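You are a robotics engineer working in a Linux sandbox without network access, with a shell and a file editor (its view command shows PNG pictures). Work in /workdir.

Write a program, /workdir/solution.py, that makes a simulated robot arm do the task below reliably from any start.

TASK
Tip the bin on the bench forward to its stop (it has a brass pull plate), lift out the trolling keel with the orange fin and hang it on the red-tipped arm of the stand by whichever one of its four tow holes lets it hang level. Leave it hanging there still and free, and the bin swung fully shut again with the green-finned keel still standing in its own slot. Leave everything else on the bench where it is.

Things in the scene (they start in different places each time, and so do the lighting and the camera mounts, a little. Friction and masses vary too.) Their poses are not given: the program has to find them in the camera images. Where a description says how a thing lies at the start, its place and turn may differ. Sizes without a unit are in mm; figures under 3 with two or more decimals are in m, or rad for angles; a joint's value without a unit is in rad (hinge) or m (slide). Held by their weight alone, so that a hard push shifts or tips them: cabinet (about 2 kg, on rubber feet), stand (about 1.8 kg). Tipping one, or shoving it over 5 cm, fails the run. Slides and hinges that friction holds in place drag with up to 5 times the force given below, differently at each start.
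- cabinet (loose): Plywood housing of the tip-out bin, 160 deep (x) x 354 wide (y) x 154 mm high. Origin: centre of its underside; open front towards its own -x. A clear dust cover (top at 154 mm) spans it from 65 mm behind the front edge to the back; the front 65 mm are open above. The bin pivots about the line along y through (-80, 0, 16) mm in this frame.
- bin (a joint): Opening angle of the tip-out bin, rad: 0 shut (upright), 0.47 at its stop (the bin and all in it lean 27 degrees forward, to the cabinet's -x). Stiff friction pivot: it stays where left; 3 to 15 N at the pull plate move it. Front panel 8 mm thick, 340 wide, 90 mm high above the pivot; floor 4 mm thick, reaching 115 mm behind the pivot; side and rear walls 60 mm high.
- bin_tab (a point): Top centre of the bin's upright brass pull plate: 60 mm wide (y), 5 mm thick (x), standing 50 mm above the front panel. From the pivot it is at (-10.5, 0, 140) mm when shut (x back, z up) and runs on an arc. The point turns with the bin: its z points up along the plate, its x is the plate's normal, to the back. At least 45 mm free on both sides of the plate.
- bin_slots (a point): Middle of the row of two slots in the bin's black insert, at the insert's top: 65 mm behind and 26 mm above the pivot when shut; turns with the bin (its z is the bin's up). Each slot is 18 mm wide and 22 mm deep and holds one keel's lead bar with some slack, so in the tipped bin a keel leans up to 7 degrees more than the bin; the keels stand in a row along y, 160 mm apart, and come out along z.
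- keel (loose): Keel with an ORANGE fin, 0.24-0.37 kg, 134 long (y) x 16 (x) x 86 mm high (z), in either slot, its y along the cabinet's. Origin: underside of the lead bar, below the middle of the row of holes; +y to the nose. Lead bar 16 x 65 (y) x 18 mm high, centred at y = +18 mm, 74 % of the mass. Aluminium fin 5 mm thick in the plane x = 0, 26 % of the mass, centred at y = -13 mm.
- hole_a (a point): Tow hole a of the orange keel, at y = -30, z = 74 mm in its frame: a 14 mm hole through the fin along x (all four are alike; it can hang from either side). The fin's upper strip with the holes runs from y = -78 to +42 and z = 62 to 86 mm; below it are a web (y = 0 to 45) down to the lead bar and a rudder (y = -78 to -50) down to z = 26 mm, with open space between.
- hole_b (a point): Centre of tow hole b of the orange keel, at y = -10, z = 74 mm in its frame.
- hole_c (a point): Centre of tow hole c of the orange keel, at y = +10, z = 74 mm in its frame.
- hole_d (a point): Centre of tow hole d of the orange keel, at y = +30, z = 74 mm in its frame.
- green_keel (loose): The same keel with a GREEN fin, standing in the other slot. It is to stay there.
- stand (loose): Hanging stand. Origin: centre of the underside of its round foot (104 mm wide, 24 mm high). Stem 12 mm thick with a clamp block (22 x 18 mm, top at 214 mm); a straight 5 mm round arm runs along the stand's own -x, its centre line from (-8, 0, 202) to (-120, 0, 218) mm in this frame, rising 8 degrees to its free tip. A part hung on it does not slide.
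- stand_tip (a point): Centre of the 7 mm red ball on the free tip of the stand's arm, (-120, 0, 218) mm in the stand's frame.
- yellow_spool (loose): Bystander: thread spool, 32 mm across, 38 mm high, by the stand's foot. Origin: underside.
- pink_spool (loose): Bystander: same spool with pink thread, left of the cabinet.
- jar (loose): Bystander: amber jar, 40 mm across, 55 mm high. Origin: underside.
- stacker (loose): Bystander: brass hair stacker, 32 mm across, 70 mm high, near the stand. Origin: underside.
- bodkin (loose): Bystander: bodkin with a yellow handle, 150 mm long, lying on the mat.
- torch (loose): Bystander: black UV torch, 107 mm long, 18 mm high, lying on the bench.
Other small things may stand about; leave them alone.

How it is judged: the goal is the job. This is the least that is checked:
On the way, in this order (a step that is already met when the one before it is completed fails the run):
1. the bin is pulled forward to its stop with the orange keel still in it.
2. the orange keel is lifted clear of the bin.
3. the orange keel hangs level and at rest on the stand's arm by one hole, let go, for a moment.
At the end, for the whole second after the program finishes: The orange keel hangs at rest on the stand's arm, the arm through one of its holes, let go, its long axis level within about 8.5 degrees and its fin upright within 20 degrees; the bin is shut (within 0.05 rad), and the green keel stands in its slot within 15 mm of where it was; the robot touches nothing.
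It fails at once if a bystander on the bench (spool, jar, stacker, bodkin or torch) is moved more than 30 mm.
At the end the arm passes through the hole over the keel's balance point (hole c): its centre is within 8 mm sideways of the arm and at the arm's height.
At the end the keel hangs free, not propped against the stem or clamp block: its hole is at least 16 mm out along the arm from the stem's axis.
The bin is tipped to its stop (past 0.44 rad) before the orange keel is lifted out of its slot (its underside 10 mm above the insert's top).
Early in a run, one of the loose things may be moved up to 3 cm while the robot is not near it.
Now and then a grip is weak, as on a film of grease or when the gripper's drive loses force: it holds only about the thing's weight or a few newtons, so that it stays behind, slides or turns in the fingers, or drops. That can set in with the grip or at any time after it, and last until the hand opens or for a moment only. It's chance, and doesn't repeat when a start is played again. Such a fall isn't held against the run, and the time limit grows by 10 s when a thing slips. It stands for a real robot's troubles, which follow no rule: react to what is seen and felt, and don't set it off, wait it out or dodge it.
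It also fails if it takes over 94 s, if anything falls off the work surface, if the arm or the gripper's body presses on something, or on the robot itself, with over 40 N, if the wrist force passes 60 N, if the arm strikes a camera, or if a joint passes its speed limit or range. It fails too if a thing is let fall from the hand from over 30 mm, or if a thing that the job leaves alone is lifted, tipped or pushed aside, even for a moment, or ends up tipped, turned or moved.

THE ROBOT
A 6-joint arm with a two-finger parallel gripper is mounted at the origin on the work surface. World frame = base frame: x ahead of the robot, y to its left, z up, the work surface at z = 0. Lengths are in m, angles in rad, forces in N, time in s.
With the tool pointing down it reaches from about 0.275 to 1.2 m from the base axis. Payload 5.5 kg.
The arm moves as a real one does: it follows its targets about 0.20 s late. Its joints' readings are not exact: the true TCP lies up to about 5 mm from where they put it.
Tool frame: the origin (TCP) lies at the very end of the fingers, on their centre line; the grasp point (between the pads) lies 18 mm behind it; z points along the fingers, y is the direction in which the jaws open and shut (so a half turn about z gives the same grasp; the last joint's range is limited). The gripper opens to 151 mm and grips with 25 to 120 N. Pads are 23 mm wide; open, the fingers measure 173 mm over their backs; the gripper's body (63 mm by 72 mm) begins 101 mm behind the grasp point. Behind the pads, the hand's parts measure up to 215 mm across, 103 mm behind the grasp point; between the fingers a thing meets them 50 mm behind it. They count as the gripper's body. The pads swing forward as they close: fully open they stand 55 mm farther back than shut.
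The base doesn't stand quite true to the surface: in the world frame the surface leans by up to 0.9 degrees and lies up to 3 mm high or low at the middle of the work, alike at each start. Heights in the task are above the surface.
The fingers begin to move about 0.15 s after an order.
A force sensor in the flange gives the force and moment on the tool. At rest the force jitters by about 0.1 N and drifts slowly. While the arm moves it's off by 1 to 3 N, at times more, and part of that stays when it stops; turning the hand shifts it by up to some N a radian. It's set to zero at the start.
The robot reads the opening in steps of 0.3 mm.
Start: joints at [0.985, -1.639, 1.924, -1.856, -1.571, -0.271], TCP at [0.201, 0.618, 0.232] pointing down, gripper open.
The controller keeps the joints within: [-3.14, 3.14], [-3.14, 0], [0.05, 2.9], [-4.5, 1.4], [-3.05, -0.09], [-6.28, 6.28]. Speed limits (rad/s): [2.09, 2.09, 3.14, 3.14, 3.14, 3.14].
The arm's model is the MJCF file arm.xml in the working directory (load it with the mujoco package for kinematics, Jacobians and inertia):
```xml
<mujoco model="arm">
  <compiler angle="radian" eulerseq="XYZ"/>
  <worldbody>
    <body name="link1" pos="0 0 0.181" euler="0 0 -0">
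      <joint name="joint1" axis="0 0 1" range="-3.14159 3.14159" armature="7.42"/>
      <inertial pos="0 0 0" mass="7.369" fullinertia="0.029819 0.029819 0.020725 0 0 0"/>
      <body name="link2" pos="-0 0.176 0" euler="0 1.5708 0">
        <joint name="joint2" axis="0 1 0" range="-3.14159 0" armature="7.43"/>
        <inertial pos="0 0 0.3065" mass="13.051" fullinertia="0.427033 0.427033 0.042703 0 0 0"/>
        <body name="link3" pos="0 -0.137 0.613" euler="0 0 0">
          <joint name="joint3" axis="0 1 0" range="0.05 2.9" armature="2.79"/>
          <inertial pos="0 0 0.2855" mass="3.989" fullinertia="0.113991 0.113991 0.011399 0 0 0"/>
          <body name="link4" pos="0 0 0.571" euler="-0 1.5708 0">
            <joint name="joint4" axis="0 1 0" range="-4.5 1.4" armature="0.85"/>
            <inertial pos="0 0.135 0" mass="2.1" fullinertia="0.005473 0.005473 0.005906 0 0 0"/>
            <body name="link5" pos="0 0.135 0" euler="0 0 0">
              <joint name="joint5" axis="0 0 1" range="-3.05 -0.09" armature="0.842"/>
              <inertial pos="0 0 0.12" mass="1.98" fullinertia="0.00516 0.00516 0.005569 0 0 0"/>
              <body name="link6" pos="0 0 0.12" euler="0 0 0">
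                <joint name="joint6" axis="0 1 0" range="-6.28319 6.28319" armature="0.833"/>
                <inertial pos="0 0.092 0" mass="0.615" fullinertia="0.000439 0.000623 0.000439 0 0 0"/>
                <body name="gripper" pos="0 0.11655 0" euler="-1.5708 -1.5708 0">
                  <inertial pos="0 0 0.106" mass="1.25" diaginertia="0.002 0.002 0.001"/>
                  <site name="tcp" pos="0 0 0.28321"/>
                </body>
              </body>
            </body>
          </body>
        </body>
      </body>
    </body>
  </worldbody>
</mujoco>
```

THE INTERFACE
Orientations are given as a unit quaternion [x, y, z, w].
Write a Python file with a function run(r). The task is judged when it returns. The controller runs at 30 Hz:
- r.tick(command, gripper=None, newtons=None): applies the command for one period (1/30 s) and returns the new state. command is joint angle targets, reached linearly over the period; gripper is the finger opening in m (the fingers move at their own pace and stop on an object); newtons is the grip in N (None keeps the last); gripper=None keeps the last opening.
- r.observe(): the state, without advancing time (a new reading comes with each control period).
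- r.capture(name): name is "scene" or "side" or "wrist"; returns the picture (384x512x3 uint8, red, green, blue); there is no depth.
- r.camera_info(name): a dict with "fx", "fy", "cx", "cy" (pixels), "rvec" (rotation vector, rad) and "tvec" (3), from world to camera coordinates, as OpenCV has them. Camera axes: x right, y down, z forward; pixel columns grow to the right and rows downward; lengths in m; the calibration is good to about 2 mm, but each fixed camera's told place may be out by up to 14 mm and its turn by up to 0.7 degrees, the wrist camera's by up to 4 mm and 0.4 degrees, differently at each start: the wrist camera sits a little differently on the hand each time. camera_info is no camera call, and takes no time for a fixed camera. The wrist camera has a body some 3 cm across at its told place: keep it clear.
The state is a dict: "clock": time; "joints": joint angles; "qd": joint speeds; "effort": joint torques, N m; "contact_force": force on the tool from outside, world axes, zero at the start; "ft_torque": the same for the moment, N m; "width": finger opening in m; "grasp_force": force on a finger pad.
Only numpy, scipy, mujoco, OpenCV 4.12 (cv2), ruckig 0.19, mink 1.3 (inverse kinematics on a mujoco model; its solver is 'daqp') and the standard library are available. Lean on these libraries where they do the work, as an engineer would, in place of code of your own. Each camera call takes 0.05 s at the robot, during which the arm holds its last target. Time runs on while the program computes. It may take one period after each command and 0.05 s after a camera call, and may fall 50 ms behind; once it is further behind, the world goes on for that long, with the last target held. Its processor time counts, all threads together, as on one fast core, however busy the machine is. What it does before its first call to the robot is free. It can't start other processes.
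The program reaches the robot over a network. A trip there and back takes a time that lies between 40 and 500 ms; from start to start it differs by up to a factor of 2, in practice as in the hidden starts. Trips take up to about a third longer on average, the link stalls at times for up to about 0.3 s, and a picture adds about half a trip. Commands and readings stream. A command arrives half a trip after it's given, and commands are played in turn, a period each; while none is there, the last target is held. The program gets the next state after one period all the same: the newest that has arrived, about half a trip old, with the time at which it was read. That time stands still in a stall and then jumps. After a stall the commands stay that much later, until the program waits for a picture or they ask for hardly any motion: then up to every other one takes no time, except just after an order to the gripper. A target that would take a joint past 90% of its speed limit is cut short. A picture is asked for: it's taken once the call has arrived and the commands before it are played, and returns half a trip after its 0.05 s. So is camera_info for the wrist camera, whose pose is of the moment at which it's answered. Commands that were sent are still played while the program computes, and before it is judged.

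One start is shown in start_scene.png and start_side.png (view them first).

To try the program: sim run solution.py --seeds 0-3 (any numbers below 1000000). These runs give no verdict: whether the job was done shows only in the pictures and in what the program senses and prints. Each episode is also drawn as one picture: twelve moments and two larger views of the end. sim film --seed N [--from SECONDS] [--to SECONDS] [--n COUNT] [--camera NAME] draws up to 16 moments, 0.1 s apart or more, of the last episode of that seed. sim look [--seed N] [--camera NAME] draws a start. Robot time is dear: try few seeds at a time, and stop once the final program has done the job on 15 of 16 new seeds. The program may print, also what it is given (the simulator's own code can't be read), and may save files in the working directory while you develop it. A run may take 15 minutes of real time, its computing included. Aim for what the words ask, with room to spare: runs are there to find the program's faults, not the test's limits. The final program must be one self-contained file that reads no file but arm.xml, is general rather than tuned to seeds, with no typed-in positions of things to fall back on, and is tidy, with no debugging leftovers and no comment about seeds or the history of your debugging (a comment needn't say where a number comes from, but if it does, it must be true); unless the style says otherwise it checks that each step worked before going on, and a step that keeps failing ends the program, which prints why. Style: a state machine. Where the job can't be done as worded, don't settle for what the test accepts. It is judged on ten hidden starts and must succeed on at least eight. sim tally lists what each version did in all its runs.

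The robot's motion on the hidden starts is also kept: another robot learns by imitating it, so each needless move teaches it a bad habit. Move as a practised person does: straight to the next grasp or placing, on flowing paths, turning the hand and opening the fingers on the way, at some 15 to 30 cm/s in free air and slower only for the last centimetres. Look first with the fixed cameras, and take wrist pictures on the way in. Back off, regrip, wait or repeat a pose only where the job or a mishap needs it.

View /workdir/start_scene.png

View /workdir/start_side.png

```bash
cd /workdir; ls -la; cat arm.xml | head -5; sim --help; nproc; python -V
```

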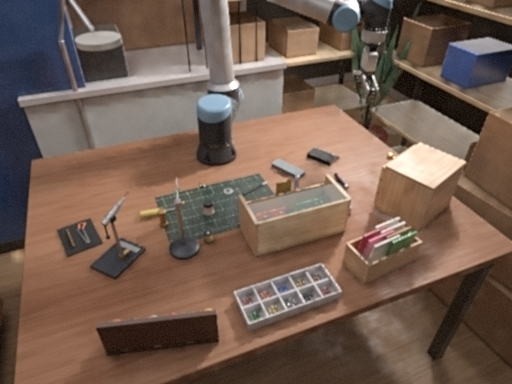

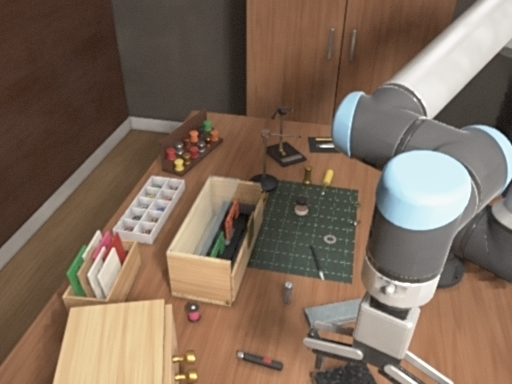

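```text
total 568
drwxr-xr-x  3 agent agent   4096 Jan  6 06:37 .
drwxr-xr-x 23 root  root    4096 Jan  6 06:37 ..
-rw-r--r--  1 agent agent   1917 Jan  1  1970 arm.xml
drwxr-xr-x  2 agent agent   4096 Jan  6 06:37 pics
-rw-r--r--  1 agent agent 289006 Jan  1  1970 start_scene.png
-rw-r--r--  1 agent agent 273746 Jan  1  1970 start_side.png
<mujoco model="arm">
  <compiler angle="radian" eulerseq="XYZ"/>
  <worldbody>
    <body name="link1" pos="0 0 0.181" euler="0 0 -0">
      <joint name="joint1" axis="0 0 1" range="-3.14159 3.14159" armature="7.42"/>
usage: sim [-h] {run,look,film,tally} ...

positional arguments:
  {run,look,film,tally}

options:
  -h, --help            show this help message and exit
4
Python 3.13.15
```

```bash
cd /workdir; for c in run look film tally; do sim $c --help; done; ls pics; sim look --seed 1; sim look --seed 1 --camera wrist; ls pics; pip list 2>/dev/null
```

```text
usage: sim run [-h] [--seeds SEEDS] [--film] program

positional arguments:
  program

options:
  -h, --help     show this help message and exit
  --seeds SEEDS
  --film
usage: sim look [-h] [--seed SEED] [--camera CAMERA]

options:
  -h, --help       show this help message and exit
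  --seed SEED
  --camera CAMERA
usage: sim film [-h] [--seed SEED] [--from START] [--to STOP] [--n N]
                [--camera CAMERA]

options:
  -h, --help       show this help message and exit
  --seed SEED
  --from START
  --to STOP
  --n N
  --camera CAMERA
usage: sim tally [-h] [program]

positional arguments:
  program

options:
  -h, --help  show this help message and exit
picture: /workdir/pics/look_1.png
picture: /workdir/pics/look_2.png
look_1.png
look_2.png
```

View /workdir/pics/look_1.png

View /workdir/pics/look_2.png

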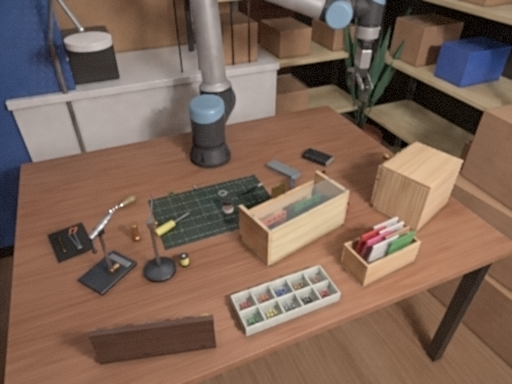

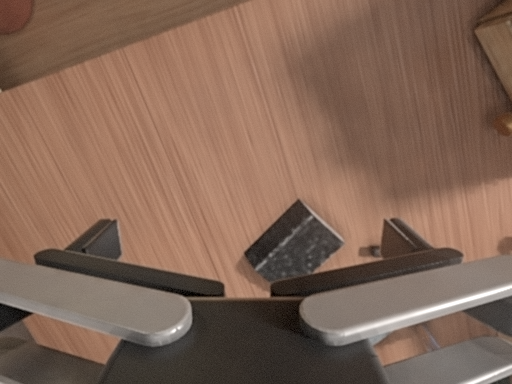

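```bash
cd /workdir; mkdir -p dev; cat > dev/p0.py <<'E'
import numpy as np, cv2, pickle, time
def run(r):
    s=r.observe(); print(s)
    d={'s':s}
    for n in ['scene','side','wrist']:
        d[n]=(r.capture(n), r.camera_info(n)); print(n,d[n][1], r.observe()['clock'])
    pickle.dump(d,open('/workdir/dev/p0_%d.pkl'%time.time(),'wb'))
E
sim run dev/p0.py --seeds 1; for i in 2 3 4 5 6 7; do sim look --seed $i; sim look --seed $i --camera side; done; ls dev pics
```

```text
seed 1: ran (2.39 s)
  peaks (forces smoothed over 0.04 s; joint_speed as a share of its limit): {'wrist_N': 0.04, 'joint_speed': 0.0}
  printed:
    {'clock': 0.0, 'joints': array([ 0.98500392, -1.63868983,  1.9242039 , -1.85631489, -1.5707929 ,
           -0.270989  ]), 'qd': array([ 1.68999605e-05,  1.77902410e-04, -3.85421903e-04, -3.24994074e-04,
            3.99165167e-04,  6.85842726e-04]), 'effort': array([-1.98481166e-01, -3.99996280e+01, -4.71764970e+01, -4.56345096e+00,
            3.33732924e-02,  3.19565770e-02]), 'contact_force': array([0., 0., 0.]), 'ft_torque': array([0.01261403, 0.00840887, 0.0047531 ]), 'grasp_force': 0.0, 'width': 0.15069600000000002}
    scene {'fx': 391.0284795401867, 'fy': 391.0284795401867, 'cx': 256.6776915612423, 'cy': 193.16616466905512, 'rvec': array([ 1.91640358,  1.26105038, -0.61720586]), 'tvec': array([-0.21622066, -0.17765382,  1.80513038])} 0.225
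    side {'fx': 472.523456444852, 'fy': 472.523456444852, 'cx': 253.42368979205702, 'cy': 195.30780315264255, 'rvec': array([ 0.23884512, -2.70041233,  1.39528989]), 'tvec': array([0.50501071, 0.16291912, 1.3458028 ])} 0.5167
    wrist {'fx': 318.0479838814686, 'fy': 318.0479838814686, 'cx': 256.1304065793342, 'cy': 188.07513482480024, 'rvec': array([-2.80335716,  0.44500841,  0.06912925]), 'tvec': array([-0.00110416,  0.5589794 ,  0.65485085])} 1.0083
1 run
picture: /workdir/pics/look_3.png
picture: /workdir/pics/look_4.png
picture: /workdir/pics/look_5.png
picture: /workdir/pics/look_6.png
picture: /workdir/pics/look_7.png
picture: /workdir/pics/look_8.png
picture: /workdir/pics/look_9.png
picture: /workdir/pics/look_10.png
picture: /workdir/pics/look_11.png
picture: /workdir/pics/look_12.png
picture: /workdir/pics/look_13.png
picture: /workdir/pics/look_14.png
dev:
p0.py
p0_1799217474.pkl

pics:
look_1.png
look_10.png
look_11.png
look_12.png
look_13.png
look_14.png
look_2.png
look_3.png
look_4.png
look_5.png
look_6.png
look_7.png
look_8.png
look_9.png
```

```bash
cd /workdir; cat > dev/u.py <<'E'
import numpy as np, cv2, pickle, glob, mujoco
from scipy.spatial.transform import Rotation as Rot
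def mont(ims,cols,fn,scale=1):
    ims=[cv2.resize(i,None,fx=scale,fy=scale,interpolation=cv2.INTER_CUBIC) for i in ims]
    while len(ims)%cols: ims.append(ims[0]*0)
    cv2.imwrite(fn,np.vstack([np.hstack(ims[i:i+cols]) for i in range(0,len(ims),cols)]))
E
cat > dev/a.py <<'E'
from u import *
mont([cv2.imread(f'../pics/look_{i}.png')[130:310,100:380] for i in [3,5,7,9,11,13]],2,'m1.png',3)
mont([cv2.imread(f'../pics/look_{i}.png')[90:330,140:380] for i in [4,6,8,10,12,14]],3,'m2.png',2.6)
d=pickle.load(open(glob.glob('p0_*')[0],'rb'))
m=mujoco.MjModel.from_xml_path('../arm.xml');dd=mujoco.MjData(m);dd.qpos[:]=d['s']['joints'];mujoco.mj_forward(m,dd)
p=dd.site_xpos[0];R=dd.site_xmat[0].reshape(3,3)
np.set_printoptions(precision=4,suppress=True);print(p,R)
for n in ['scene','side','wrist']:
    c=d[n][1];Rc=Rot.from_rotvec(c['rvec']).as_matrix();pos=-Rc.T@c['tvec'];print(n,pos,Rc[2])
print(R.T@(pos-p),R.T@Rc.T)
E
cd dev; python a.py
```

View /workdir/dev/m1.png

View /workdir/dev/m2.png

```text
[0.2013 0.6181 0.232 ] [[ 0.3096  0.9509 -0.    ]
 [ 0.9509 -0.3096 -0.    ]
 [-0.     -0.     -1.    ]]
scene [ 1.5004 -0.4247  0.9515] [-0.7286  0.3219 -0.6046]
side [0.3058 1.0773 0.9158] [ 0.1535 -0.8016 -0.5778]
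wrist [0.2274 0.6941 0.4559] [-0.0936 -0.2865 -0.9535]
[ 0.0803  0.0013 -0.2239] [[-0.0001 -0.9535 -0.3014]
 [ 1.     -0.     -0.0003]
 [ 0.0003 -0.3014  0.9535]]
```

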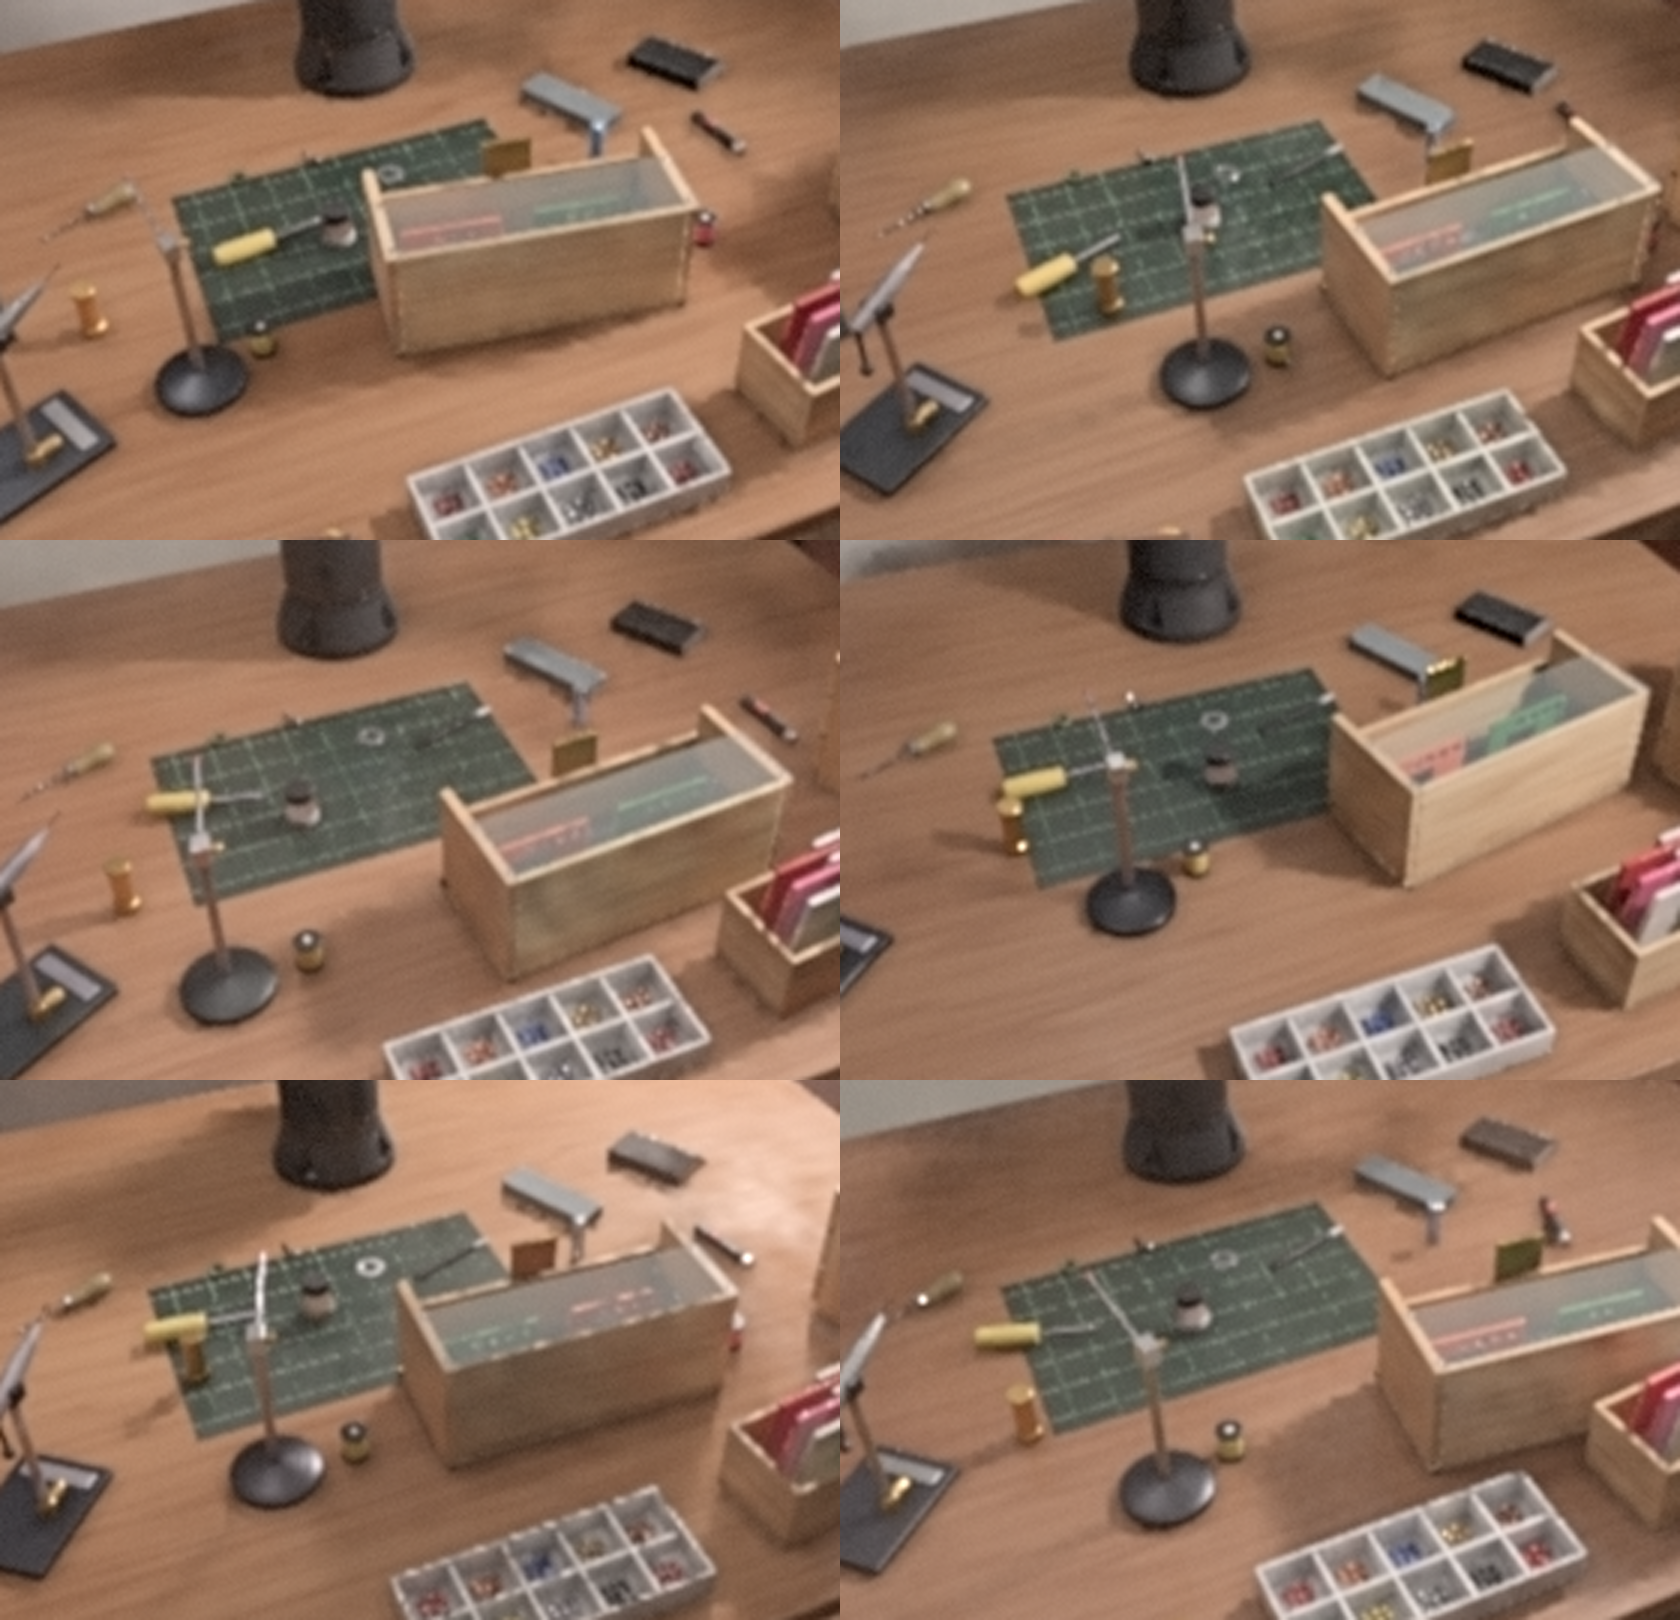

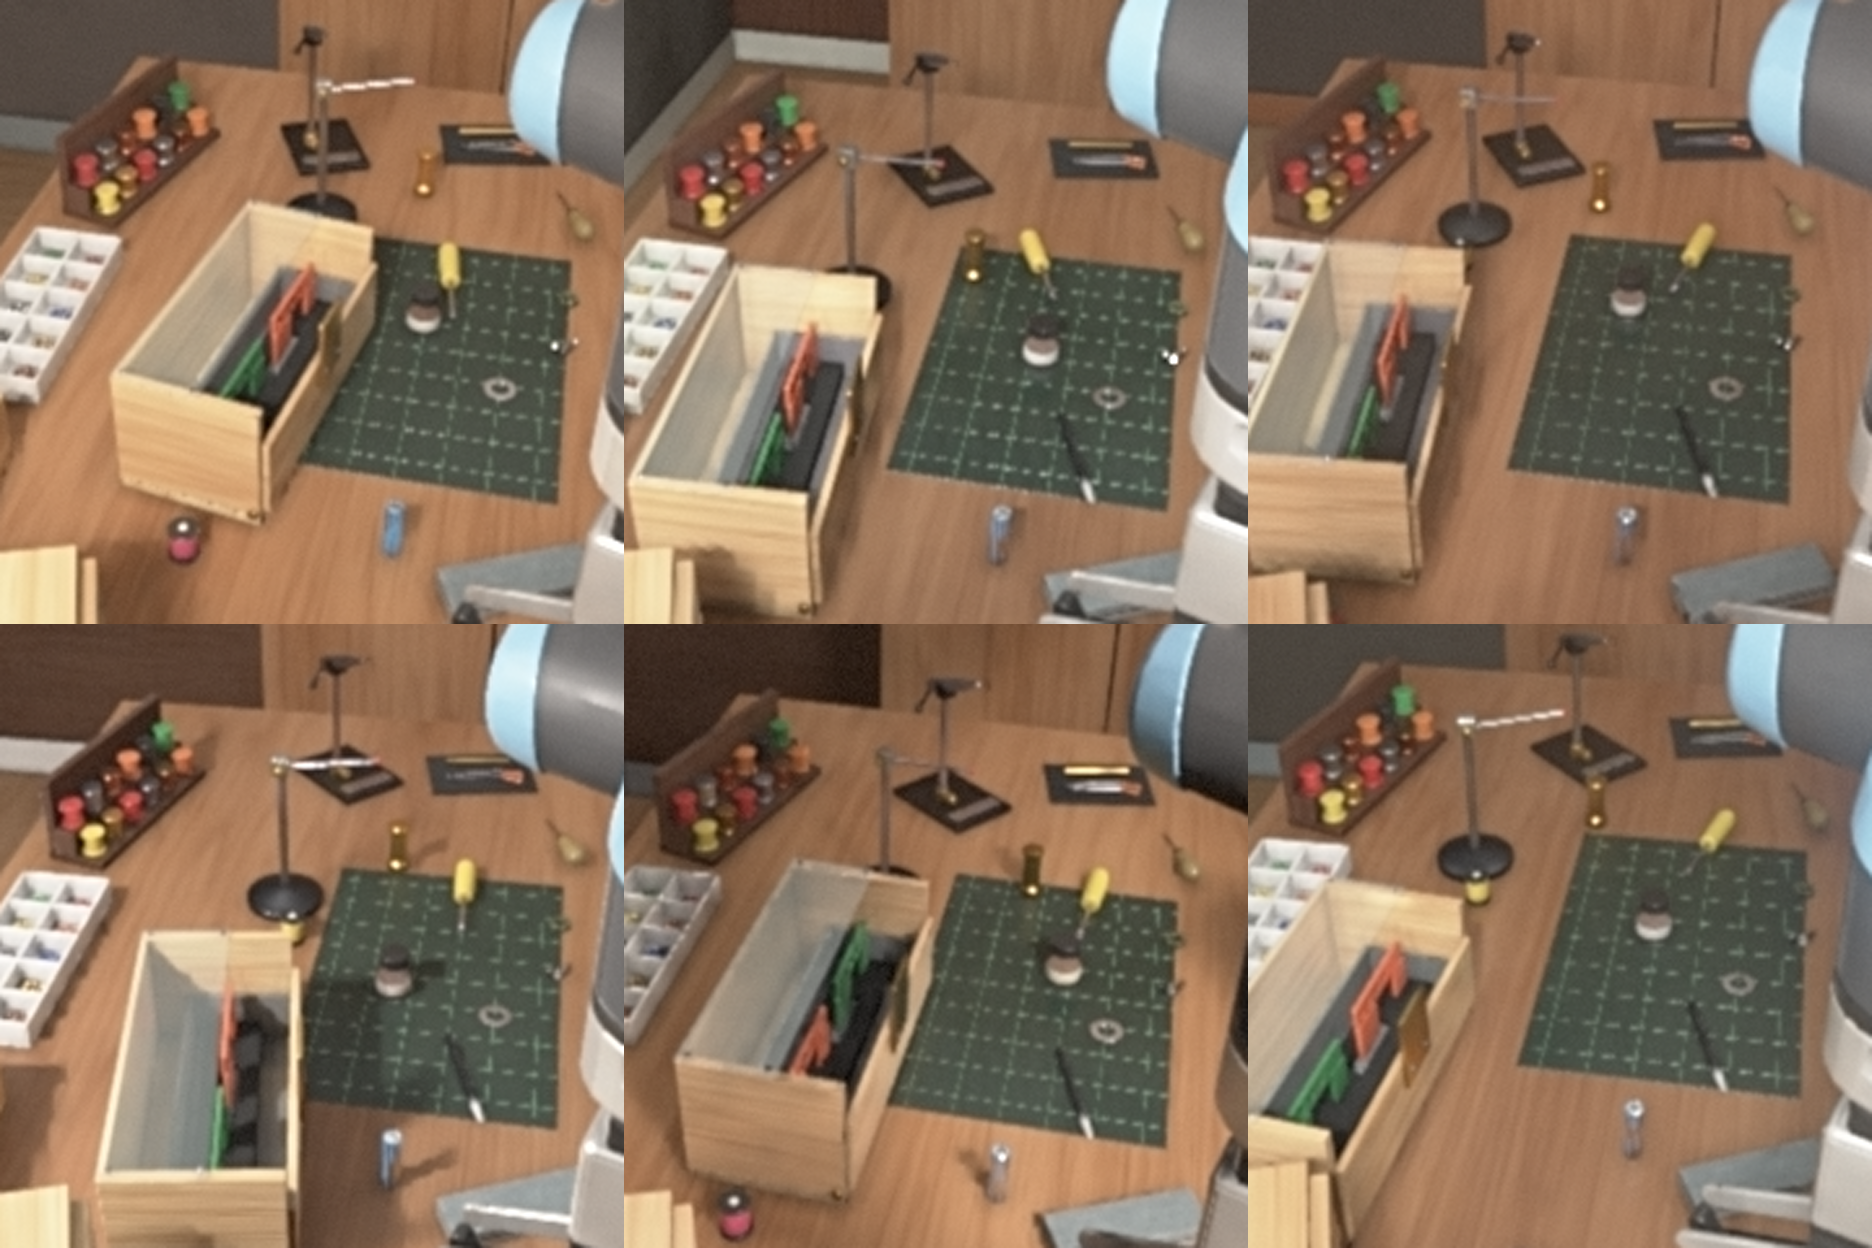

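```bash
cd /workdir; mkdir -p dev/look; for i in $(seq 1 24); do for c in scene side; do f=$(sim look --seed $i --camera $c | awk '{print $2}'); mv $f dev/look/${c}_$i.png; done; done; rm pics/*; ls dev/look | wc -l
cat > dev/coarse.py <<'E'
from u import *
import time
class View:
    def __init__(s,img,info):
        s.img=img; s.R=Rot.from_rotvec(info['rvec']).as_matrix(); s.t=np.array(info['tvec']); s.K=np.array([[info['fx'],0,info['cx']],[0,info['fy'],info['cy']],[0,0,1]]); s.eye=-s.R.T@s.t
    def project(s,P):
        c=(P@s.R.T+s.t)@s.K.T
        return c[...,:2]/c[...,2:]
    def plan(s,z,lo,n,cell):
        H=s.K@np.c_[s.R[:,0]*cell,s.R[:,1]*cell,s.R@[lo[0],lo[1],z]+s.t]
        return cv2.warpPerspective(s.img,H,n,flags=cv2.INTER_LINEAR|cv2.WARP_INVERSE_MAP,borderMode=cv2.BORDER_REPLICATE)
d=pickle.load(open(glob.glob('p0_*')[0],'rb'))
if __name__=='__main__':
  ims=[]
  for n in ['scene','side']:
    v=View(d[n][0][...,::-1].copy(),d[n][1])
    for z in [0,0.154]:
        im=v.plan(z,(0.2,-0.6),(400,600),0.002)
        for x in range(0,400,50): cv2.line(im,(x,0),(x,599),(255,255,0),1)
        for x in range(0,600,50): cv2.line(im,(0,x),(399,x),(255,255,0),1)
        ims.append(im)
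  mont(ims,4,'m1.png',1.2)
E
cd dev; python coarse.py
```

View /workdir/dev/m1.png

```text
48
```

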